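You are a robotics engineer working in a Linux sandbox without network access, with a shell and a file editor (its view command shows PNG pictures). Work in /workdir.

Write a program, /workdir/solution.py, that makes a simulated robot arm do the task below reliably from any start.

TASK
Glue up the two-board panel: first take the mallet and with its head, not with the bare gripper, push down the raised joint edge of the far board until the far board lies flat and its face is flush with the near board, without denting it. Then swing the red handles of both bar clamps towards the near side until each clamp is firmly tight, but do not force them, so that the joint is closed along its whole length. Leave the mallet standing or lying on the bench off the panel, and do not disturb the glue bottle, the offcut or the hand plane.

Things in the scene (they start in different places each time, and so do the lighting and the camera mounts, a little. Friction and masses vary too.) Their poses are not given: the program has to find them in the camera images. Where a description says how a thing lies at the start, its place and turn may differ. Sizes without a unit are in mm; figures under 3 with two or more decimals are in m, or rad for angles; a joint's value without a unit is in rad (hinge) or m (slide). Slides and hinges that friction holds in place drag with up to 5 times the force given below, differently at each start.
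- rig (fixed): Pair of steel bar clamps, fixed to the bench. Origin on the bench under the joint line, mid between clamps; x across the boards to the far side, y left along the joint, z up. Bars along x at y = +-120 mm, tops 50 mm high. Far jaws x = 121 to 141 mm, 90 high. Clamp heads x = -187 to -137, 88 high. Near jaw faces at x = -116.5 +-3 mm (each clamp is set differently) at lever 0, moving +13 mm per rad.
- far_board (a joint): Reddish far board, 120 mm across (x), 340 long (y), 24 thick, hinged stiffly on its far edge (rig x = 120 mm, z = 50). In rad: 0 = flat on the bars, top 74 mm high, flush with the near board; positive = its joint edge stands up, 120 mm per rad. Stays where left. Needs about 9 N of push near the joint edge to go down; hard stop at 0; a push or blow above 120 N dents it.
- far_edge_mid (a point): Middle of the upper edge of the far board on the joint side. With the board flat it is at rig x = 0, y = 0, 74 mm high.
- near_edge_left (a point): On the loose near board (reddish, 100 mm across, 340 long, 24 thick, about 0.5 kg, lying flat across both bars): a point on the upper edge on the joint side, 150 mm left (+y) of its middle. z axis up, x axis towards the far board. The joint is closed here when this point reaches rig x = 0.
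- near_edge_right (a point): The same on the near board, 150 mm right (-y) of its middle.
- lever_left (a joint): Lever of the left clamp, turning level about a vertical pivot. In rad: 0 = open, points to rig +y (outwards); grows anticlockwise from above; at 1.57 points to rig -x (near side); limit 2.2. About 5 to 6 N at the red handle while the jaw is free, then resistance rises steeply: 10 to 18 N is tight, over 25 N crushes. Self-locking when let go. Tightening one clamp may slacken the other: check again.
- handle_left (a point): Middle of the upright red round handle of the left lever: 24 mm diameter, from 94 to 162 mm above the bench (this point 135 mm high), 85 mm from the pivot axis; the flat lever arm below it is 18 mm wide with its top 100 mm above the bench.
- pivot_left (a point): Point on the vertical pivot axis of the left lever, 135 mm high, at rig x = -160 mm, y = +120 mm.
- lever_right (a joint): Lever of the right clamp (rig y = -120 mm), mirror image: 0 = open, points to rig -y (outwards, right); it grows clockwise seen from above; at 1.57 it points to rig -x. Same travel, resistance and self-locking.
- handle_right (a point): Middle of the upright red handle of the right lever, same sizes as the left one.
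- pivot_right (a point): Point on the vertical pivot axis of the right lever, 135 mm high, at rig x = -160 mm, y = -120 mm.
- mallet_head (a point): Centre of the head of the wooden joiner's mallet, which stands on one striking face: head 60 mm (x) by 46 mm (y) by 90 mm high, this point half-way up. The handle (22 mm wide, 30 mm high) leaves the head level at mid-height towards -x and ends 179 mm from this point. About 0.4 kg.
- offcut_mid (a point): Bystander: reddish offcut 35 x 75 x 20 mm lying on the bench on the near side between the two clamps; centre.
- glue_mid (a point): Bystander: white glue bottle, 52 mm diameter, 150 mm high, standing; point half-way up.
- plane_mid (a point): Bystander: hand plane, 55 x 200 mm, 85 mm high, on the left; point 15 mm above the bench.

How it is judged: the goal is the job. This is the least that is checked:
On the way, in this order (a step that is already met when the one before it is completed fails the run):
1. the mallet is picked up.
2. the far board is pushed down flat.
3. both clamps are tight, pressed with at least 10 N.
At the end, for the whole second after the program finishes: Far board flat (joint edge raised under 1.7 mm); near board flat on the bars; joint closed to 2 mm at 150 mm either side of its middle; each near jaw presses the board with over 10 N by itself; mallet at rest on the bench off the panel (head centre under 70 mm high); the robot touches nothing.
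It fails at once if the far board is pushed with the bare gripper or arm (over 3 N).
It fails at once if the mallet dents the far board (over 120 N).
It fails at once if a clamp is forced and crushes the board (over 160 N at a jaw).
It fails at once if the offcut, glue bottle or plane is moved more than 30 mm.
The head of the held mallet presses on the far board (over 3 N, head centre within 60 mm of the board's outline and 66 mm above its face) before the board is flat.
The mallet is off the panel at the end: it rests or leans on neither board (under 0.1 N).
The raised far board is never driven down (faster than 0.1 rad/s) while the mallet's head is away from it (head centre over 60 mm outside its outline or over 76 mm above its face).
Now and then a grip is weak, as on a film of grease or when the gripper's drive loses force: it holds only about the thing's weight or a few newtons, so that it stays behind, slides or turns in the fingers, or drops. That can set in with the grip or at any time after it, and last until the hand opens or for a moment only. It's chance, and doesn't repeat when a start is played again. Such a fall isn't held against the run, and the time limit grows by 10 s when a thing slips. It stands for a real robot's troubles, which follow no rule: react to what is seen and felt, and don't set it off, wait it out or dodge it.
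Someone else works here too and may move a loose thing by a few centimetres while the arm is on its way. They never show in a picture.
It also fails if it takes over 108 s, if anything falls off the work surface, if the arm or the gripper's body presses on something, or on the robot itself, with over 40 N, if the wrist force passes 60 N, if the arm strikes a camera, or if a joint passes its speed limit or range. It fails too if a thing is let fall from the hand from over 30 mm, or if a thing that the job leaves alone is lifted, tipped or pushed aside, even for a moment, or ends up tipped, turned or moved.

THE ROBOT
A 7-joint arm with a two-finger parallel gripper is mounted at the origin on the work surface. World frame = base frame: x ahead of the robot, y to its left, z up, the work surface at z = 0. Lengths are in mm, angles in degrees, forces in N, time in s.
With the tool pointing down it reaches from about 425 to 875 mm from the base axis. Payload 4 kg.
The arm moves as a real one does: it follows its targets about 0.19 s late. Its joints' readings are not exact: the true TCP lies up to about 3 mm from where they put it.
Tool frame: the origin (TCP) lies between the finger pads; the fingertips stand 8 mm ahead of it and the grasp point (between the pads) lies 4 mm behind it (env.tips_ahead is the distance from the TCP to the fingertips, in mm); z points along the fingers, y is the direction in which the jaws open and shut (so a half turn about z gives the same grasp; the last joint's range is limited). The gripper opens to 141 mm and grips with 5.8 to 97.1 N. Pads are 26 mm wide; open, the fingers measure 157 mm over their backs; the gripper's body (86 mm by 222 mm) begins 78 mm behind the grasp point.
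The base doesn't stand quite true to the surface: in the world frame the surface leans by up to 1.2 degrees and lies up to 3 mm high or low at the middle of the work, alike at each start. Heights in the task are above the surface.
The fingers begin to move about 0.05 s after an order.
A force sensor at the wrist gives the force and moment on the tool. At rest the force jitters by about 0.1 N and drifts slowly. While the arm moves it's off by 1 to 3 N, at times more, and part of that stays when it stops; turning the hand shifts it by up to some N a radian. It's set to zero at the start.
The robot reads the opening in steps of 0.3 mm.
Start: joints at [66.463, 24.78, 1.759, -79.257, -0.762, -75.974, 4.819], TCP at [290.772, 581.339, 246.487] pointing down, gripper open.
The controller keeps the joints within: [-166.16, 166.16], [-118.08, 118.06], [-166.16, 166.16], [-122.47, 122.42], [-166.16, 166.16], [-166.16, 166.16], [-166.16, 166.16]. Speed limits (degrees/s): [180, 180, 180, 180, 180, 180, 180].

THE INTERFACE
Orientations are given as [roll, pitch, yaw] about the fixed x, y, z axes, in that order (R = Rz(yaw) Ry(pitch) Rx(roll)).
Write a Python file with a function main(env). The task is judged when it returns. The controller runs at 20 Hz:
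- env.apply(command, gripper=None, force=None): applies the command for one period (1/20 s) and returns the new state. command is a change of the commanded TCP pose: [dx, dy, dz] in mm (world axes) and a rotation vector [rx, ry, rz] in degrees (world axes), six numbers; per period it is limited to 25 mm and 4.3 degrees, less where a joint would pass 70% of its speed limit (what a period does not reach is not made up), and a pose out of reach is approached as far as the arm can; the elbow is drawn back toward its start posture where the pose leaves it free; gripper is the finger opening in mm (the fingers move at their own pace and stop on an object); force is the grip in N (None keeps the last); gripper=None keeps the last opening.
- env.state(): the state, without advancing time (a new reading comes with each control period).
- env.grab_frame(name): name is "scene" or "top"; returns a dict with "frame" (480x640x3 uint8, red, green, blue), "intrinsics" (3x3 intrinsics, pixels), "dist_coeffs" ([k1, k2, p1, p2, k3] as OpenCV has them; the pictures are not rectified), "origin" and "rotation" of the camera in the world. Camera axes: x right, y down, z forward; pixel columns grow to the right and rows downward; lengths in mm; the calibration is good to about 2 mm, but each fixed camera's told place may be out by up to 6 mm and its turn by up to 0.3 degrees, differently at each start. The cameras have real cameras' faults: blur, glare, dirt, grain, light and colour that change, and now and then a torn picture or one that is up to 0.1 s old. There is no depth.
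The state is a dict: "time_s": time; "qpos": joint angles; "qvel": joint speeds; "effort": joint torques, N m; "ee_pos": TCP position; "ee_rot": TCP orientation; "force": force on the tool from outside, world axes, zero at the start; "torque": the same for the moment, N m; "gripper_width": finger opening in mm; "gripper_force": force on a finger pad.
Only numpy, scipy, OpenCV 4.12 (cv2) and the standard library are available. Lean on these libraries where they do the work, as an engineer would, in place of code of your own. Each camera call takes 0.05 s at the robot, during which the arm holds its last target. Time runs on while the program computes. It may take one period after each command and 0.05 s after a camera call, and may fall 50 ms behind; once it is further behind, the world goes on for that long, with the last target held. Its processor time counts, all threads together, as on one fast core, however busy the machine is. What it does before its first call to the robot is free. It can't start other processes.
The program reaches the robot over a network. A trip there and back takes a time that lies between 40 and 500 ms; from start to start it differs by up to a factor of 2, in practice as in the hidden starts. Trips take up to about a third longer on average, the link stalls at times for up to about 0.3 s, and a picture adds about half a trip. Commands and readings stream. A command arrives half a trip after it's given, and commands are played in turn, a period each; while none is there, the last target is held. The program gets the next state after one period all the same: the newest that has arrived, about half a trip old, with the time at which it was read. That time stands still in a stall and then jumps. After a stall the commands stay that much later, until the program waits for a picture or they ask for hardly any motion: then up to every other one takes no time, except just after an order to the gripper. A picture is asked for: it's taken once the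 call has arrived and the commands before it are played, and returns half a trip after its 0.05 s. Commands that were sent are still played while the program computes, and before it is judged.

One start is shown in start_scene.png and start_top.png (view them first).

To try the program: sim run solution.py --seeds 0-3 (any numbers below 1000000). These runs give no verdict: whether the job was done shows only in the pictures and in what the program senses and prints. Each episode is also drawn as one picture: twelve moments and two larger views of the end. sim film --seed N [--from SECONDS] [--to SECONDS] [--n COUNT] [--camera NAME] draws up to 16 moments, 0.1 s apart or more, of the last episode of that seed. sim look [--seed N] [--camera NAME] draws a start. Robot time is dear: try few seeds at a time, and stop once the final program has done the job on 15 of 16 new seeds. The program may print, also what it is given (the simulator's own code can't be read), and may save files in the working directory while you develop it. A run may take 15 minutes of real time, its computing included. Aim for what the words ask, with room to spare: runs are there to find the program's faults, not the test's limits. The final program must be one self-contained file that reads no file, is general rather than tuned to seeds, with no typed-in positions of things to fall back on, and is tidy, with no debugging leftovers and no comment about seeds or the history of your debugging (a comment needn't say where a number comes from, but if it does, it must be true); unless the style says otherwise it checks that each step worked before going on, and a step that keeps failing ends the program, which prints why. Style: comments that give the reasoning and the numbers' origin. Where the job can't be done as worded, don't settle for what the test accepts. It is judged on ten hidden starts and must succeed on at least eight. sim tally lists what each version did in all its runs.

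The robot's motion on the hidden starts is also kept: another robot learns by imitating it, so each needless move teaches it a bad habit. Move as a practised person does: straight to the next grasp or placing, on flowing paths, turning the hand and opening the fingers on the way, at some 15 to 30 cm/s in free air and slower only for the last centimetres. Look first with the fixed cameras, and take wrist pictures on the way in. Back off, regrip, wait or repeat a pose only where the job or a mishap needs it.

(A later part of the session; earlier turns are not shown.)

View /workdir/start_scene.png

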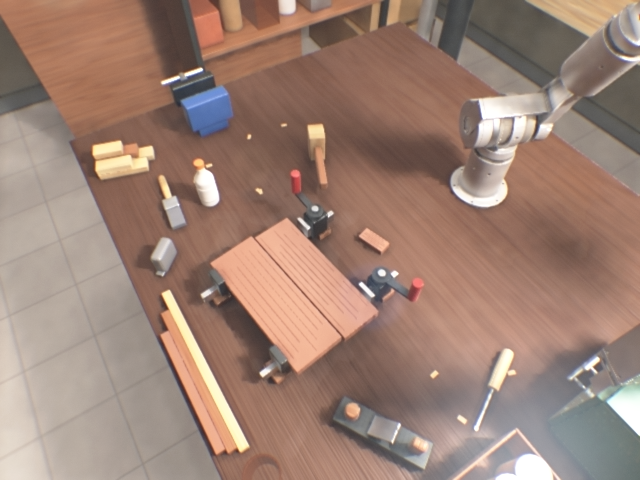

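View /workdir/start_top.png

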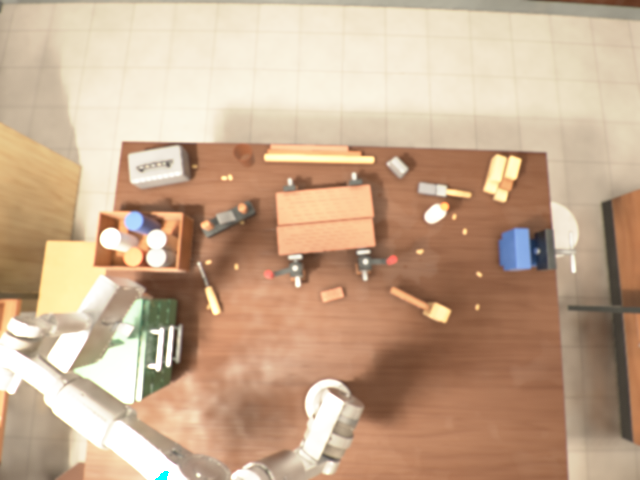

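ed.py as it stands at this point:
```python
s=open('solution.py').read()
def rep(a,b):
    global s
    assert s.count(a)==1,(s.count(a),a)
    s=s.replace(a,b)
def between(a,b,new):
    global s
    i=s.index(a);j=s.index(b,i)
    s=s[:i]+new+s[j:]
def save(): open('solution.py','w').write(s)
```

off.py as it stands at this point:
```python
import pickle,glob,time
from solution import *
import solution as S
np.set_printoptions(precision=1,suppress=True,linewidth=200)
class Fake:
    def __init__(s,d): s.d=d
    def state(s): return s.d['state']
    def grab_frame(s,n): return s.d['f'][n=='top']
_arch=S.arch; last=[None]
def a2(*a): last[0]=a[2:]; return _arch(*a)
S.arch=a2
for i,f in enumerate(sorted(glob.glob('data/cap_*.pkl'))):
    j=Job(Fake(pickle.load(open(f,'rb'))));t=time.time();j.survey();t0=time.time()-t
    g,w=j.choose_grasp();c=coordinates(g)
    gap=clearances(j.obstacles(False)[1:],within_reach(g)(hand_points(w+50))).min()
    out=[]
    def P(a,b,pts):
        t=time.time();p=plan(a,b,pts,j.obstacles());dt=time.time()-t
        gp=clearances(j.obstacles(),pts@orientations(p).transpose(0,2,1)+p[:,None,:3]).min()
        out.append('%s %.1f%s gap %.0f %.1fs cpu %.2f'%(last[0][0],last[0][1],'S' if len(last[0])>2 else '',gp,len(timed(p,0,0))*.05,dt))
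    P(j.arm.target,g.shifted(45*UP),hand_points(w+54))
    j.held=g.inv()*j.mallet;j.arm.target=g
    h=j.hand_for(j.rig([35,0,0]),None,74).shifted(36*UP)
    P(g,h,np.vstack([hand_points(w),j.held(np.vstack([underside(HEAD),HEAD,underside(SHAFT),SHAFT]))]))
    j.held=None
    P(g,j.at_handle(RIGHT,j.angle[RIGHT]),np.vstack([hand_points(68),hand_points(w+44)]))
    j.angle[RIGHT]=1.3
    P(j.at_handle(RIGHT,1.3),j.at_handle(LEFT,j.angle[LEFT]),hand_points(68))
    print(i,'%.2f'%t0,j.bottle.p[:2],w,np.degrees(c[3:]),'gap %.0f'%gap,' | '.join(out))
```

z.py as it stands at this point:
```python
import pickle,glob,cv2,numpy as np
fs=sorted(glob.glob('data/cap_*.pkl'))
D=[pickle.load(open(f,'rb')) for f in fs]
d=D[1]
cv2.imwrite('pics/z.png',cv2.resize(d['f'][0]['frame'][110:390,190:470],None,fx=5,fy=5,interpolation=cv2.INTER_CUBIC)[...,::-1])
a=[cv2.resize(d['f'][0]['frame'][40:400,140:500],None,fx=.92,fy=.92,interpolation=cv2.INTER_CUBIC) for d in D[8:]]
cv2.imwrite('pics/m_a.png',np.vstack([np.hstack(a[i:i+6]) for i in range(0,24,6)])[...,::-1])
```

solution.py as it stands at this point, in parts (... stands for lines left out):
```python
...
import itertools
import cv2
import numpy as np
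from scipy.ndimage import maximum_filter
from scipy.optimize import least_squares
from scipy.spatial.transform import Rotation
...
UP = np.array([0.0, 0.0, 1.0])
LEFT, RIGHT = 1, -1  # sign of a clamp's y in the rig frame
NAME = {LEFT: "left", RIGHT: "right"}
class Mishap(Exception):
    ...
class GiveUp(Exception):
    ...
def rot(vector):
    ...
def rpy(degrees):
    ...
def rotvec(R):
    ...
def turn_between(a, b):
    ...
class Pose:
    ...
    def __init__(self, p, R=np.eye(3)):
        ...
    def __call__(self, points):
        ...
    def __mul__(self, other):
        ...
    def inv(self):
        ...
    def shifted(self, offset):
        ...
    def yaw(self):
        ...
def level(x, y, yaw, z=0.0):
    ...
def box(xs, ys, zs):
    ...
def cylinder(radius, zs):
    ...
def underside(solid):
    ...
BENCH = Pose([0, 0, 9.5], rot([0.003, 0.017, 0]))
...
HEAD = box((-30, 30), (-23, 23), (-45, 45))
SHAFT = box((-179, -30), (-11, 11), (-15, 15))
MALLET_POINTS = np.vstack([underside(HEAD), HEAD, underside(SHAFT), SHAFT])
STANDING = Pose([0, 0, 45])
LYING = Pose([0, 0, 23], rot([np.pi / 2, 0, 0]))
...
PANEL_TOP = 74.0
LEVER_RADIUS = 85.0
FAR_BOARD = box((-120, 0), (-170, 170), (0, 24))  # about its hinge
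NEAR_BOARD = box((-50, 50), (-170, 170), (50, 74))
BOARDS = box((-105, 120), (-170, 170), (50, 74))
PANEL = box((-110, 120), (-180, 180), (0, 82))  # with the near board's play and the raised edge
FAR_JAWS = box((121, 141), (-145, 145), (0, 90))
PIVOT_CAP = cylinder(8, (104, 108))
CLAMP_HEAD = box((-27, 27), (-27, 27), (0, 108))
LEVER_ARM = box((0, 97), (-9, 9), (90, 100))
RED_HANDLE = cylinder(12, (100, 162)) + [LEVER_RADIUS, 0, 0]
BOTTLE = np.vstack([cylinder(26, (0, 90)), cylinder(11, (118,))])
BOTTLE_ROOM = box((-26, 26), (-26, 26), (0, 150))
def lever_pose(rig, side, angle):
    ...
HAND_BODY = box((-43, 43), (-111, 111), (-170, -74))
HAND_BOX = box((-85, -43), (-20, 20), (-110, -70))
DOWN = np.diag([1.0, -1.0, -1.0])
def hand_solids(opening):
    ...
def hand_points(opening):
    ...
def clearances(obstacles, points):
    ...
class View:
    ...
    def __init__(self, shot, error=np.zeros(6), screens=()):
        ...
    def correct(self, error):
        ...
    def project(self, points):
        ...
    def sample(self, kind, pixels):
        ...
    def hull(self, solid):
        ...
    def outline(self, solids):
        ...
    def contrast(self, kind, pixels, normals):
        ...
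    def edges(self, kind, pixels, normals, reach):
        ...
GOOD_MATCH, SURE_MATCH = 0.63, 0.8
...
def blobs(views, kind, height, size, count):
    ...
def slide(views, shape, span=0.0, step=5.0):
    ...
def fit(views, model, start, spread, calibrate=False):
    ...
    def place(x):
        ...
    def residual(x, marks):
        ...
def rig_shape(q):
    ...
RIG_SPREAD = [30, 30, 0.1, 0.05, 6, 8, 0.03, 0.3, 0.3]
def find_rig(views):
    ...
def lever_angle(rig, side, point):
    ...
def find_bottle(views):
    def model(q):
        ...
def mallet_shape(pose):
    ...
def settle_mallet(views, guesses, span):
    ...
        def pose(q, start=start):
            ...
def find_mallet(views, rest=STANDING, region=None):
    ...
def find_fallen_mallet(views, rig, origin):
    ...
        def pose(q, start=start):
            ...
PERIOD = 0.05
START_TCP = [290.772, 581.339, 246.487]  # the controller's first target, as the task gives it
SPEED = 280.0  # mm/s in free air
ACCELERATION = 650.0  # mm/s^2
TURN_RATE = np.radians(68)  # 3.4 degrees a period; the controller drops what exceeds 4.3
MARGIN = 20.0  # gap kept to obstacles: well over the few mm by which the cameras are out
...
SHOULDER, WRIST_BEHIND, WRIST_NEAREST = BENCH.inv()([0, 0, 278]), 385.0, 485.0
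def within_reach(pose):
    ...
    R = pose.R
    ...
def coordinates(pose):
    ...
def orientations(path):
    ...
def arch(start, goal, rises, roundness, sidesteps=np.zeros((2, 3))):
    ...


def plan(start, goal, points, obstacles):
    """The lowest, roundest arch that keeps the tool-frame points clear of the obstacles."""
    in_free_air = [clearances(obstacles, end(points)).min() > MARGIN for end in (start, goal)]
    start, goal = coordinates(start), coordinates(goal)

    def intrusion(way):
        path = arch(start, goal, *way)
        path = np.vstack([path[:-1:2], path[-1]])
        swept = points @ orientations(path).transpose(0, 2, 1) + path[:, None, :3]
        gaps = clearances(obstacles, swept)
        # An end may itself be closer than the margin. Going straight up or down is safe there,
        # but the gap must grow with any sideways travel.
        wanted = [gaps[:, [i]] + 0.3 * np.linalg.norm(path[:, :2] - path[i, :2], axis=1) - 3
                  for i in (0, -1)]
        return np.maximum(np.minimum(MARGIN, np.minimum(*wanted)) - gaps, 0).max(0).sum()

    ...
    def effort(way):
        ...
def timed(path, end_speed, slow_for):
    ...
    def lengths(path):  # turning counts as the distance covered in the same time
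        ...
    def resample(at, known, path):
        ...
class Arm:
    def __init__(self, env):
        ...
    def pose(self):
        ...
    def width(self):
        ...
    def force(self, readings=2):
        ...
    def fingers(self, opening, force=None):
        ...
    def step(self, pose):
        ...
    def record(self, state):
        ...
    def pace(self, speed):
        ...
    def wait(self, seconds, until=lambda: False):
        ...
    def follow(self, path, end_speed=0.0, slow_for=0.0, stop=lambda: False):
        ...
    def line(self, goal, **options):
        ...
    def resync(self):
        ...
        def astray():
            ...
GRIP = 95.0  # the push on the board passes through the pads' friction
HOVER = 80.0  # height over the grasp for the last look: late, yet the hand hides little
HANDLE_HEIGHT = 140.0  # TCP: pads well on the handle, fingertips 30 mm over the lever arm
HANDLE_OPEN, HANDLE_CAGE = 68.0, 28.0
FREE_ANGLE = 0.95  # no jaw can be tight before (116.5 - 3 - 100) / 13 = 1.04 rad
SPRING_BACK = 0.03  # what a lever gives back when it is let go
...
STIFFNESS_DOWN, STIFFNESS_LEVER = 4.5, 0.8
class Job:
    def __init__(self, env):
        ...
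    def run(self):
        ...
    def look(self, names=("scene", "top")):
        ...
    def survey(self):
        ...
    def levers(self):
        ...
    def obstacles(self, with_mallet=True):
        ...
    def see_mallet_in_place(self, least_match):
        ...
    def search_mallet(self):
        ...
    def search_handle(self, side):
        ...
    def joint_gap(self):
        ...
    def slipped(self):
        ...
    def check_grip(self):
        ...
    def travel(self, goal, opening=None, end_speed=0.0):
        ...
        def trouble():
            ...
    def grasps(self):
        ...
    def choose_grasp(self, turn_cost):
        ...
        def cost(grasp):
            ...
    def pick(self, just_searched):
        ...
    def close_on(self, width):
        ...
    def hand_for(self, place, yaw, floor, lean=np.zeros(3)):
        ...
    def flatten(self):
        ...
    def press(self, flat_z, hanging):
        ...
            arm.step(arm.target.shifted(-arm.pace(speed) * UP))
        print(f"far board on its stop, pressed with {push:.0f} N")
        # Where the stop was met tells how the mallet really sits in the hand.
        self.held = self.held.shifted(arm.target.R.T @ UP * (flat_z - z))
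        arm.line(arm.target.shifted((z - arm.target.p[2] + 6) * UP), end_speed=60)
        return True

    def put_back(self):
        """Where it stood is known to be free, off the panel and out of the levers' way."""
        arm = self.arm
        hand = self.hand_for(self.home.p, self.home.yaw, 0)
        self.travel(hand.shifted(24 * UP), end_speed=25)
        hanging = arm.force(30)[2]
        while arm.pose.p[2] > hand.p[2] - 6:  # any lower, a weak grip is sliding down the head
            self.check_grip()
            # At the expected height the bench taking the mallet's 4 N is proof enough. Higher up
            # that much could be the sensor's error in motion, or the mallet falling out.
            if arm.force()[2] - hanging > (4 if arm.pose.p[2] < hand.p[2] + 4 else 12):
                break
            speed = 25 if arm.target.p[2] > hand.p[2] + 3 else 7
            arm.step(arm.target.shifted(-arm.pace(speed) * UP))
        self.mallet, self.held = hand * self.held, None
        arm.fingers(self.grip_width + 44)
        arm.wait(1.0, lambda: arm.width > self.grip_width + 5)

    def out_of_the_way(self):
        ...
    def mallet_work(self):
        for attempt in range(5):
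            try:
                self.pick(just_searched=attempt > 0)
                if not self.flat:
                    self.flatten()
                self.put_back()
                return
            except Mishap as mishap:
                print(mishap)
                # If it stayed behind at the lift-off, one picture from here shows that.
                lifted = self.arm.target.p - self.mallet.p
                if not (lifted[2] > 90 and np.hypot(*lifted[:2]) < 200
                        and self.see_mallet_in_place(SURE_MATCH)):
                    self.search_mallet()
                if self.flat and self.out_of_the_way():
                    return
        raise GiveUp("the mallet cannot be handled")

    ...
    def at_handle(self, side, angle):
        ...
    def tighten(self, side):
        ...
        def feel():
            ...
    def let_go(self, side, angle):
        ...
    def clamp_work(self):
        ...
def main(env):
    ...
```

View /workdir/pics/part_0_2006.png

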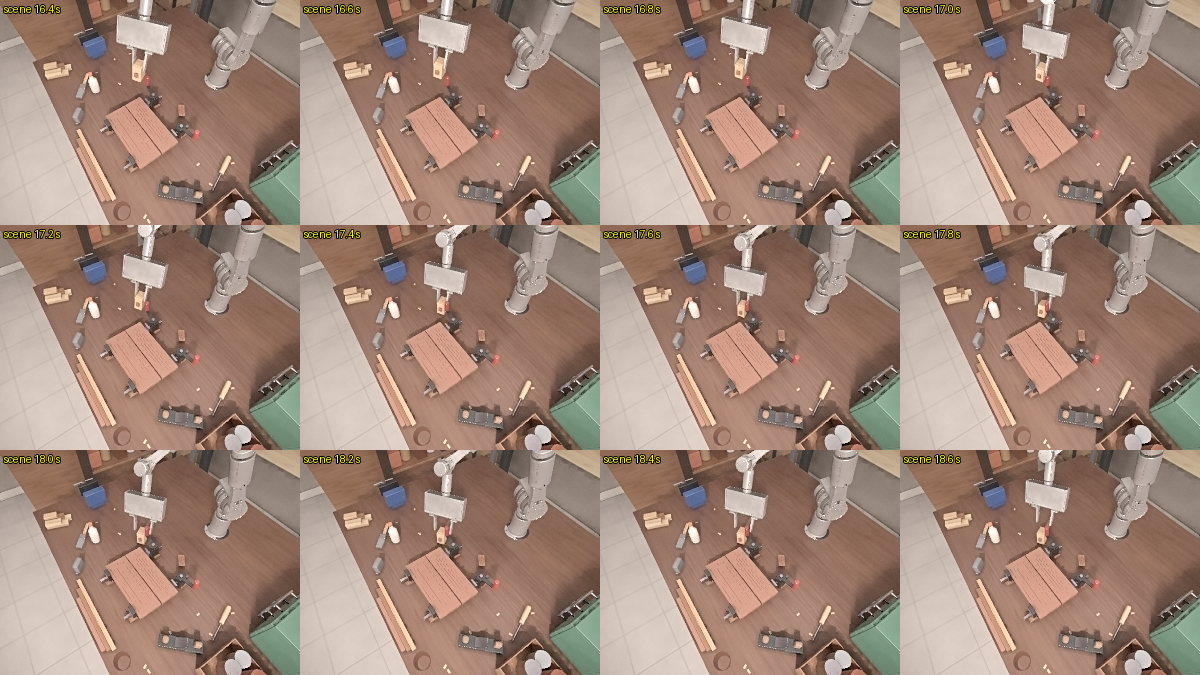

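```bash
cd /workdir; python3 - <<'E'
from ed import *
between("    def put_back(self)","        self.mallet, self.held = hand * self.held, None",'''    def put_down_pose(self):
        """Where it stood is known to be free; if that was cramped, up to 50 mm beside it."""
        hand = self.hand_for(self.home.p, self.home.yaw, 0)
        points = hand(np.vstack([hand_points(self.grip_width + 44), self.held(MALLET_POINTS)]))
        column = np.vstack([points + height * UP for height in (0, 40, 80)])
        obstacles = self.obstacles()

        def cost(shift):
            cramped = np.maximum(MARGIN + 5 - clearances(obstacles, column + shift), 0).sum()
            return cramped + 0.1 * np.linalg.norm(shift)

        return hand.shifted(min((rot([0, 0, heading]) @ [distance, 0, 0] for distance in (0, 25, 50)
                                 for heading in np.radians(np.arange(0, 360, 45))), key=cost))

    def put_back(self, hand):
        arm = self.arm
        self.travel(hand.shifted(24 * UP), end_speed=25)
        hanging = arm.force(30)[2]

        def borne():
            return arm.force()[2] - hanging

        while (height := arm.pose.p[2] - hand.p[2]) > -6:  # any lower, a weak grip is sliding
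            self.check_grip()
            # At the expected height the bench taking the mallet's 4 N is proof enough.
            if height < 4 and borne() > 4:
                break
            # Higher up that could be the sensor's error or a passing touch. A force that lasts
            # means that the mallet has slid down the pads, which cover at most 28 mm of it.
            if borne() > 12 and not arm.wait(0.4, lambda: borne() < 6):
                if arm.pose.p[2] - hand.p[2] < 28:
                    break
                arm.line(arm.pose.shifted(20 * UP))
                raise GiveUp("something is in the way where the mallet should be put down")
            arm.step(arm.target.shifted(-arm.pace(25 if arm.target.p[2] > hand.p[2] + 3 else 7) * UP))
''')
rep("                self.put_back()\n","                self.put_back()\n")
rep('''    def put_back(self, hand):
        arm = self.arm
''','''    def put_back(self):
        arm, hand = self.arm, self.put_down_pose()
''')
between("    def intrusion(way):","\n\ndef timed",'''    def path_of(rises, roundness, slants):
        return arch(start, goal, rises, roundness, slants * np.array(rises)[:, None])

    def intrusion(*way):
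        path = path_of(*way)
        path = np.vstack([path[:-1:2], path[-1]])
        swept = points @ orientations(path).transpose(0, 2, 1) + path[:, None, :3]
        gaps = clearances(obstacles, swept)
        # An end may itself be closer than the margin. Going straight up or down is safe there,
        # but the gap must grow with any sideways travel.
        wanted = [gaps[:, [i]] + 0.3 * np.linalg.norm(path[:, :2] - path[i, :2], axis=1) - 3
                  for i in (0, -1)]
        return np.maximum(np.minimum(MARGIN, np.minimum(*wanted)) - gaps, 0).max(0).sum()

    def effort(way):
        rises, roundness = way
        return sum(rises) + max(start[2] + rises[0], goal[2] + rises[1]) - 60 * roundness

    # An end is left or entered from above, unless it is the higher one and in free air.
    options = [[0, 30, 60, 85, 115, 150, 190][0 if free and a[2] > b[2] + 30 else 1:]
               for a, b, free in zip((start, goal), (goal, start), in_free_air)]
    ways = sorted(itertools.product(itertools.product(*options), (1.0, 0.5)), key=effort)

    def best_way(slants):
        """The easiest way that is clear or, failing that, about the least cramped."""
        tried = []
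        for way in ways:
            cramped = intrusion(*way, slants)
            if cramped == 0:
                return way, True
            tried.append((cramped + 0.03 * effort(way), way))
        return min(tried)[1], False

    slants = np.zeros((2, 3))
    way, clear = best_way(slants)
    if not clear:  # hemmed in at one end: rise or sink there on a slant of 1 in 4
        choices = [slants] + [np.outer(end, rot([0, 0, heading]) @ [0.25, 0, 0]) for end in np.eye(2)
                              for heading in np.radians(np.arange(0, 360, 45))]
        slants = min(choices, key=lambda choice: intrusion(*way, choice))
        way, _ = best_way(slants)
    return path_of(*way, slants)
''')
save()
E
sed -i 's/g,w=j.choose_grasp()/g,w=j.choose_grasp(3)/; s/len(last\[0\])>2/np.any(last[0][2])/; s/^    j.held=None/    j.home=j.mallet;j.grip_width=w;j.arm.target=h;t=time.time();pd=j.put_down_pose();out.append("shift %s %.2f"%((pd.p-g.p)[:2],time.time()-t));j.held=None/' off.py; OMP_NUM_THREADS=1 python3 off.py | cut -d'|' -f2,3
. mk.sh; mk "[]"; sim run dev.py --seeds 2006 | grep -v drawn; sim tally | tail -1
```

```text
 (115, 0) 1.0 gap 27 2.4s cpu 0.01 | shift [ 0. -0.] 0.01 
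 (190, 60) 1.0 gap 20 2.7s cpu 0.06 | shift [0. 0.] 0.01 
 (150, 30) 1.0 gap 25 2.8s cpu 0.03 | shift [0. 0.] 0.01 
 (190, 60) 0.5 gap 22 2.7s cpu 0.07 | shift [0. 0.] 0.01 
 (190, 85) 1.0 gap 28 3.1s cpu 0.08 | shift [0. 0.] 0.01 
 (150, 0) 1.0 gap 19 3.5s cpu 0.03 | shift [0. 0.] 0.01 
 (115, 0) 1.0 gap 28 2.5s cpu 0.01 | shift [0. 0.] 0.01 
 (115, 0) 0.5 gap 21 2.5s cpu 0.02 | shift [-17.7 -17.7] 0.01 
 (150, 0) 1.0 gap 13 2.3s cpu 0.03 | shift [0. 0.] 0.01 
 (190, 0) 1.0 gap 21 2.5s cpu 0.04 | shift [0. 0.] 0.01 
 (190, 85) 1.0 gap 22 2.9s cpu 0.08 | shift [0. 0.] 0.01 
 (190, 85) 0.5S gap 16 3.2s cpu 0.21 | shift [-25.   0.] 0.01 
 (190, 85) 1.0 gap 28 3.2s cpu 0.08 | shift [0. 0.] 0.01 
 (85, 85) 1.0 gap 19 3.1s cpu 0.04 | shift [0. 0.] 0.01 
 (150, 60) 0.5 gap 10 3.5s cpu 0.05 | shift [0. 0.] 0.01 
 (190, 85) 0.5 gap 21 2.8s cpu 0.08 | shift [0. 0.] 0.01 
 (190, 60) 0.5 gap 20 2.9s cpu 0.07 | shift [0. 0.] 0.01 
 (115, 0) 1.0 gap 24 2.2s cpu 0.01 | shift [0. 0.] 0.01 
 (190, 0) 1.0 gap 19 2.4s cpu 0.04 | shift [0. 0.] 0.01 
 (190, 85) 0.5 gap 21 2.8s cpu 0.08 | shift [0. 0.] 0.01 
 (150, 60) 1.0 gap 19 2.4s cpu 0.05 | shift [0. 0.] 0.01 
 (115, 0) 1.0 gap 26 2.3s cpu 0.01 | shift [0. 0.] 0.01 
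 (190, 85) 1.0 gap 28 3.2s cpu 0.08 | shift [0. 0.] 0.01 
 (115, 0) 1.0 gap 17 2.0s cpu 0.01 | shift [0. 0.] 0.01 
 (115, 0) 1.0S gap 19 2.5s cpu 0.15 | shift [25.  0.] 0.01 
 (190, 85) 0.5 gap 28 2.9s cpu 0.08 | shift [0. 0.] 0.01 
 (115, 0) 1.0 gap 17 2.0s cpu 0.01 | shift [0. 0.] 0.01 
 (60, 30) 1.0 gap 20 2.6s cpu 0.01 | shift [0. 0.] 0.01 
 (150, 60) 1.0 gap 19 2.2s cpu 0.05 | shift [0. 0.] 0.01 
 (115, 0) 1.0 gap 17 2.0s cpu 0.01 | shift [0. 0.] 0.01 
 (190, 0) 0.5 gap 21 2.1s cpu 0.06 | shift [0. 0.] 0.01 
 (60, 30) 1.0 gap 20 2.5s cpu 0.01 | shift [0. 0.] 0.01 
seed 2006: ran (39.48 s, 0.48 s of it while the program computed)
  peaks (forces smoothed over 0.04 s; joint_speed as a share of its limit): {'wrist_N': 26.11, 'joint_speed': 0.56}; upsets: ['mallet was moved 24 mm at 3.6 s']
  printed:
    13.5 far board on its stop, pressed with 26 N
    25.1 right clamp: 14.4 N at 1.48 rad (free swing 7.3 N)
    31.7 left clamp: 13.4 N at 1.36 rad (free swing 7.2 N)
    36.2 right clamp: 13.6 N at 1.49 rad (free swing 7.3 N)
    37.5 done
    tag 624_56
1 run
The program as it stands hasn't run.
```

```bash
cd /workdir; sim run solution.py --seeds 3000-3015 > final.txt; grep -v -E "drawn|printed" final.txt | sed 's/(forces smoothed.*limit)//'; python3 - <<'E'
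import re,cv2,numpy as np
fs=re.findall(r'picture: (\S+)',open('final.txt').read())
ims=[cv2.resize(cv2.imread(f)[760:1060,720:1080],None,fx=1.38,fy=1.38,interpolation=cv2.INTER_CUBIC) for f in fs]
cv2.imwrite('pics/z.png',np.vstack([np.hstack(ims[i:i+4]) for i in range(0,len(ims),4)]))
E
sim tally | tail -3; grep -n -E "print\(|seed|open\(" solution.py; awk 'length>105' solution.py
```

View /workdir/pics/z.png

```text
seed 3000: ran (36.54 s, 0.32 s of it while the program computed)
  peaks : {'wrist_N': 24.75, 'joint_speed': 0.56}; upsets: ['mallet was moved 17 mm at 4.1 s']
    far board on its stop, pressed with 27 N
    right clamp: 13.6 N at 1.25 rad (free swing 6.9 N)
    left clamp: 12.9 N at 1.25 rad (free swing 6.8 N)
    right clamp: 13.1 N at 1.26 rad (free swing 6.9 N)
    done
seed 3001: ran (40.18 s, 0.29 s of it while the program computed)
  peaks : {'wrist_N': 23.54, 'joint_speed': 0.55}
    far board on its stop, pressed with 26 N
    right clamp: 12.6 N at 1.31 rad (free swing 6.0 N)
    left clamp: 12.8 N at 1.29 rad (free swing 6.7 N)
    right clamp: 13.7 N at 1.30 rad (free swing 6.0 N)
    done
seed 3002: ran (39.7 s, 0.35 s of it while the program computed)
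  peaks : {'wrist_N': 25.79, 'joint_speed': 0.53}
    far board on its stop, pressed with 27 N
    right clamp: 11.8 N at 1.47 rad (free swing 5.2 N)
    left clamp: 13.5 N at 1.55 rad (free swing 7.4 N)
    right clamp: 11.4 N at 1.47 rad (free swing 5.2 N)
    done
seed 3003: ran (38.83 s, 0.49 s of it while the program computed)
  peaks : {'wrist_N': 23.52, 'joint_speed': 0.55}
    far board on its stop, pressed with 26 N
    right clamp: 12.7 N at 1.35 rad (free swing 6.5 N)
    left clamp: 12.6 N at 1.49 rad (free swing 6.4 N)
    right clamp: 12.6 N at 1.35 rad (free swing 6.5 N)
    done
seed 3004: ran (38.98 s, 0.38 s of it while the program computed)
  peaks : {'wrist_N': 28.74, 'joint_speed': 0.55}
    far board on its stop, pressed with 26 N
    right clamp: 12.8 N at 1.23 rad (free swing 6.4 N)
    left clamp: 13.1 N at 1.35 rad (free swing 7.0 N)
    right clamp: 12.4 N at 1.20 rad (free swing 6.4 N)
    done
seed 3005: ran (38.74 s, 0.37 s of it while the program computed)
  peaks : {'wrist_N': 25.36, 'joint_speed': 0.53}; upsets: ['mallet was moved 35 mm at 4.3 s']
    far board on its stop, pressed with 26 N
    right clamp: 11.5 N at 1.47 rad (free swing 5.3 N)
    left clamp: 13.2 N at 1.27 rad (free swing 7.0 N)
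    right clamp: 11.9 N at 1.48 rad (free swing 5.3 N)
    done
seed 3006: ran (41.66 s, 0.31 s of it while the program computed)
  peaks : {'wrist_N': 24.89, 'joint_speed': 0.57}; upsets: ['mallet was moved 27 mm at 4.8 s']
    far board on its stop, pressed with 26 N
    right clamp: 14.3 N at 1.56 rad (free swing 7.6 N)
    left clamp: 13.0 N at 1.47 rad (free swing 6.7 N)
    right clamp: 14.6 N at 1.58 rad (free swing 7.6 N)
    done
seed 3007: ran (39.98 s, 0.42 s of it while the program computed)
  peaks : {'wrist_N': 24.13, 'joint_speed': 0.54}; upsets: ['mallet was moved 22 mm at 4.4 s']
    far board on its stop, pressed with 26 N
    right clamp: 11.9 N at 1.40 rad (free swing 5.8 N)
    left clamp: 12.8 N at 1.57 rad (free swing 6.5 N)
    right clamp: 12.1 N at 1.39 rad (free swing 5.8 N)
    done
seed 3008: ran (38.43 s, 0.53 s of it while the program computed)
  peaks : {'wrist_N': 24.7, 'joint_speed': 0.57}; upsets: ['mallet was moved 26 mm at 4.7 s']
    far board on its stop, pressed with 26 N
    right clamp: 13.4 N at 1.53 rad (free swing 6.7 N)
    left clamp: 14.7 N at 1.26 rad (free swing 7.8 N)
    right clamp: 13.3 N at 1.54 rad (free swing 6.7 N)
    done
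seed 3009: ran (38.8 s, 0.31 s of it while the program computed)
  peaks : {'wrist_N': 23.64, 'joint_speed': 0.54}; upsets: ['mallet was moved 21 mm at 4.0 s']
    far board on its stop, pressed with 26 N
    right clamp: 12.2 N at 1.26 rad (free swing 6.1 N)
    left clamp: 13.1 N at 1.27 rad (free swing 7.0 N)
    right clamp: 12.9 N at 1.28 rad (free swing 6.1 N)
    done
seed 3010: ran (40.29 s, 0.39 s of it while the program computed)
  peaks : {'wrist_N': 25.94, 'joint_speed': 0.56}; upsets: ['mallet was moved 18 mm at 4.2 s']
    far board on its stop, pressed with 26 N
    right clamp: 12.9 N at 1.23 rad (free swing 6.5 N)
    left clamp: 13.4 N at 1.66 rad (free swing 7.3 N)
    right clamp: 12.7 N at 1.24 rad (free swing 6.5 N)
    done
seed 3011: ran (35.74 s, 0.33 s of it while the program computed)
  peaks : {'wrist_N': 23.7, 'joint_speed': 0.55}; upsets: ['mallet was moved 27 mm at 3.4 s']
    far board on its stop, pressed with 27 N
    right clamp: 13.4 N at 1.27 rad (free swing 6.8 N)
    left clamp: 12.9 N at 1.51 rad (free swing 6.9 N)
    right clamp: 13.0 N at 1.30 rad (free swing 6.8 N)
    done
seed 3012: ran (37.27 s, 0.38 s of it while the program computed)
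  peaks : {'wrist_N': 25.23, 'joint_speed': 0.54}
    far board on its stop, pressed with 26 N
    right clamp: 12.9 N at 1.43 rad (free swing 6.4 N)
    left clamp: 13.3 N at 1.31 rad (free swing 7.3 N)
    right clamp: 12.6 N at 1.44 rad (free swing 6.4 N)
    done
seed 3013: ran (39.13 s, 0.41 s of it while the program computed)
  peaks : {'wrist_N': 24.95, 'joint_speed': 0.52}
    far board on its stop, pressed with 26 N
    right clamp: 11.8 N at 1.24 rad (free swing 5.6 N)
    left clamp: 14.1 N at 1.39 rad (free swing 7.1 N)
    right clamp: 12.0 N at 1.23 rad (free swing 5.6 N)
    done
seed 3014: ran (37.55 s, 0.39 s of it while the program computed)
  peaks : {'wrist_N': 23.69, 'joint_speed': 0.52}; upsets: ['mallet was moved 22 mm at 3.8 s']
    far board on its stop, pressed with 26 N
    right clamp: 11.6 N at 1.46 rad (free swing 5.2 N)
    left clamp: 13.6 N at 1.58 rad (free swing 7.0 N)
    right clamp: 11.9 N at 1.45 rad (free swing 5.2 N)
    done
seed 3015: ran (40.53 s, 0.38 s of it while the program computed)
  peaks : {'wrist_N': 23.26, 'joint_speed': 0.56}; upsets: ['mallet was moved 17 mm at 4.1 s']
    far board on its stop, pressed with 26 N
    right clamp: 12.7 N at 1.62 rad (free swing 6.3 N)
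    left clamp: 13.2 N at 1.45 rad (free swing 6.5 N)
    right clamp: 13.4 N at 1.66 rad (free swing 6.3 N)
    done
16 run
version 16, dev.py: 2 runs, on seeds 2006,2008; peak wrist force 35 N, highest fall 18 mm, largest shift of a thing to be left alone 0 mm
version 17, dev.py: 1 runs, on seeds 2006; peak wrist force 26 N, highest fall 0 mm, largest shift of a thing to be left alone 0 mm
version 18, solution.py as it stands: 16 runs, on seeds 3000-3015; peak wrist force 29 N, highest fall 0 mm, largest shift of a thing to be left alone 0 mm
801:            print("met something on the way")
928:            print("the mallet slid in the fingers: gripping it anew")
959:        print(f"far board on its stop, pressed with {push:.0f} N")
1022:                print(mishap)
1085:        print(f"{NAME[side]} clamp: {pull:.1f} N at {reached:.2f} rad (free swing {drag:.1f} N)")
1106:                print(mishap)
1123:        print("stopped:", reason)
1125:        print("done")
```

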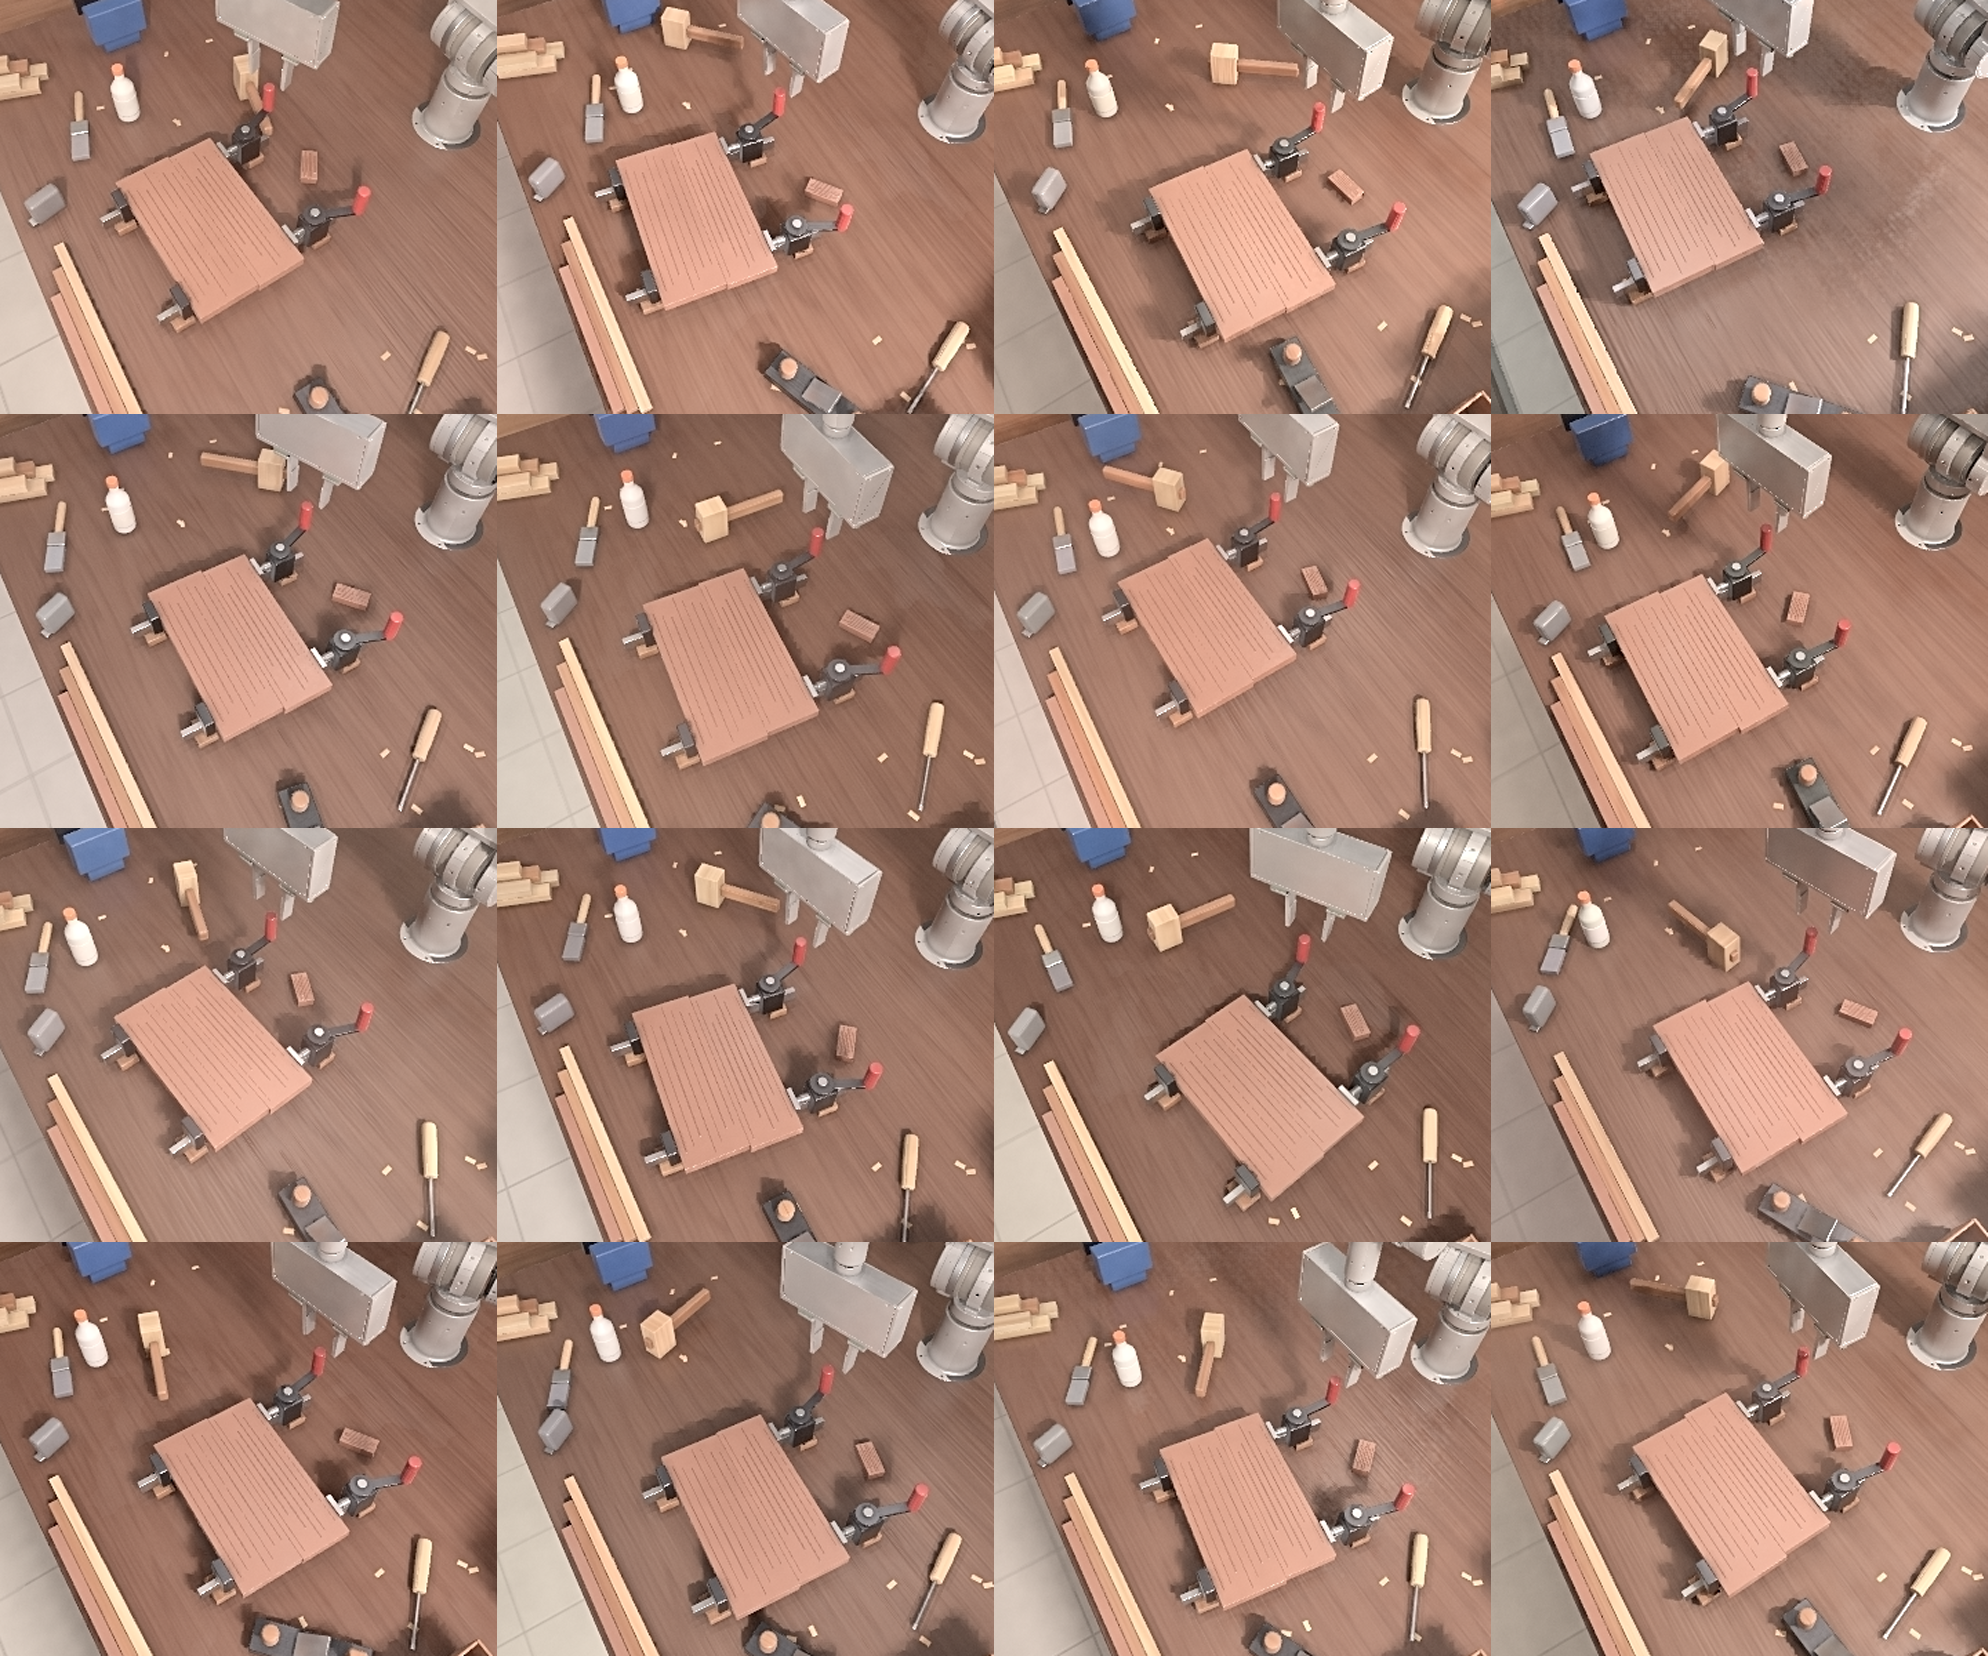

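```bash
cd /workdir && python3 -m py_compile solution.py && wc -l solution.py && grep -n -i "seed\|debug\|open(" solution.py; sim tally | tail -40
```

```text
1125 solution.py
versions 1-6: 58 runs
version 7, dev.py: 8 runs, on seeds 24-31; peak wrist force 58 N, highest fall 105 mm, largest shift of a thing to be left alone 0 mm
version 8, dev.py: 12 runs, on seeds 30,32-42; peak wrist force 34 N, highest fall 0 mm, largest shift of a thing to be left alone 0 mm
version 9, dev.py: 2 runs, on seeds 43-44; peak wrist force 30 N, highest fall 0 mm, largest shift of a thing to be left alone 0 mm
version 10, dev.py: 2 runs, on seeds 43-44; peak wrist force 30 N, highest fall 0 mm, largest shift of a thing to be left alone 0 mm
version 11, dev.py: 7 runs, on seeds 45-51; peak wrist force 46 N, highest fall 159 mm, largest shift of a thing to be left alone 26 mm
version 12, solution.py: 16 runs, on seeds 1000-1015; peak wrist force 31 N, highest fall 0 mm, largest shift of a thing to be left alone 0 mm
version 13, dev.py: 1 runs, on seeds 47; peak wrist force 25 N, highest fall 70 mm, largest shift of a thing to be left alone 0 mm
version 14, dev.py: 6 runs, on seeds 52-57; peak wrist force 29 N, highest fall 121 mm, largest shift of a thing to be left alone 0 mm
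version 15, solution.py: 16 runs, on seeds 2000-2015; peak wrist force 34 N, highest fall 18 mm, largest shift of a thing to be left alone 0 mm
version 16, dev.py: 2 runs, on seeds 2006,2008; peak wrist force 35 N, highest fall 18 mm, largest shift of a thing to be left alone 0 mm
version 17, dev.py: 1 runs, on seeds 2006; peak wrist force 26 N, highest fall 0 mm, largest shift of a thing to be left alone 0 mm
version 18, solution.py as it stands: 16 runs, on seeds 3000-3015; peak wrist force 29 N, highest fall 0 mm, largest shift of a thing to be left alone 0 mm
```

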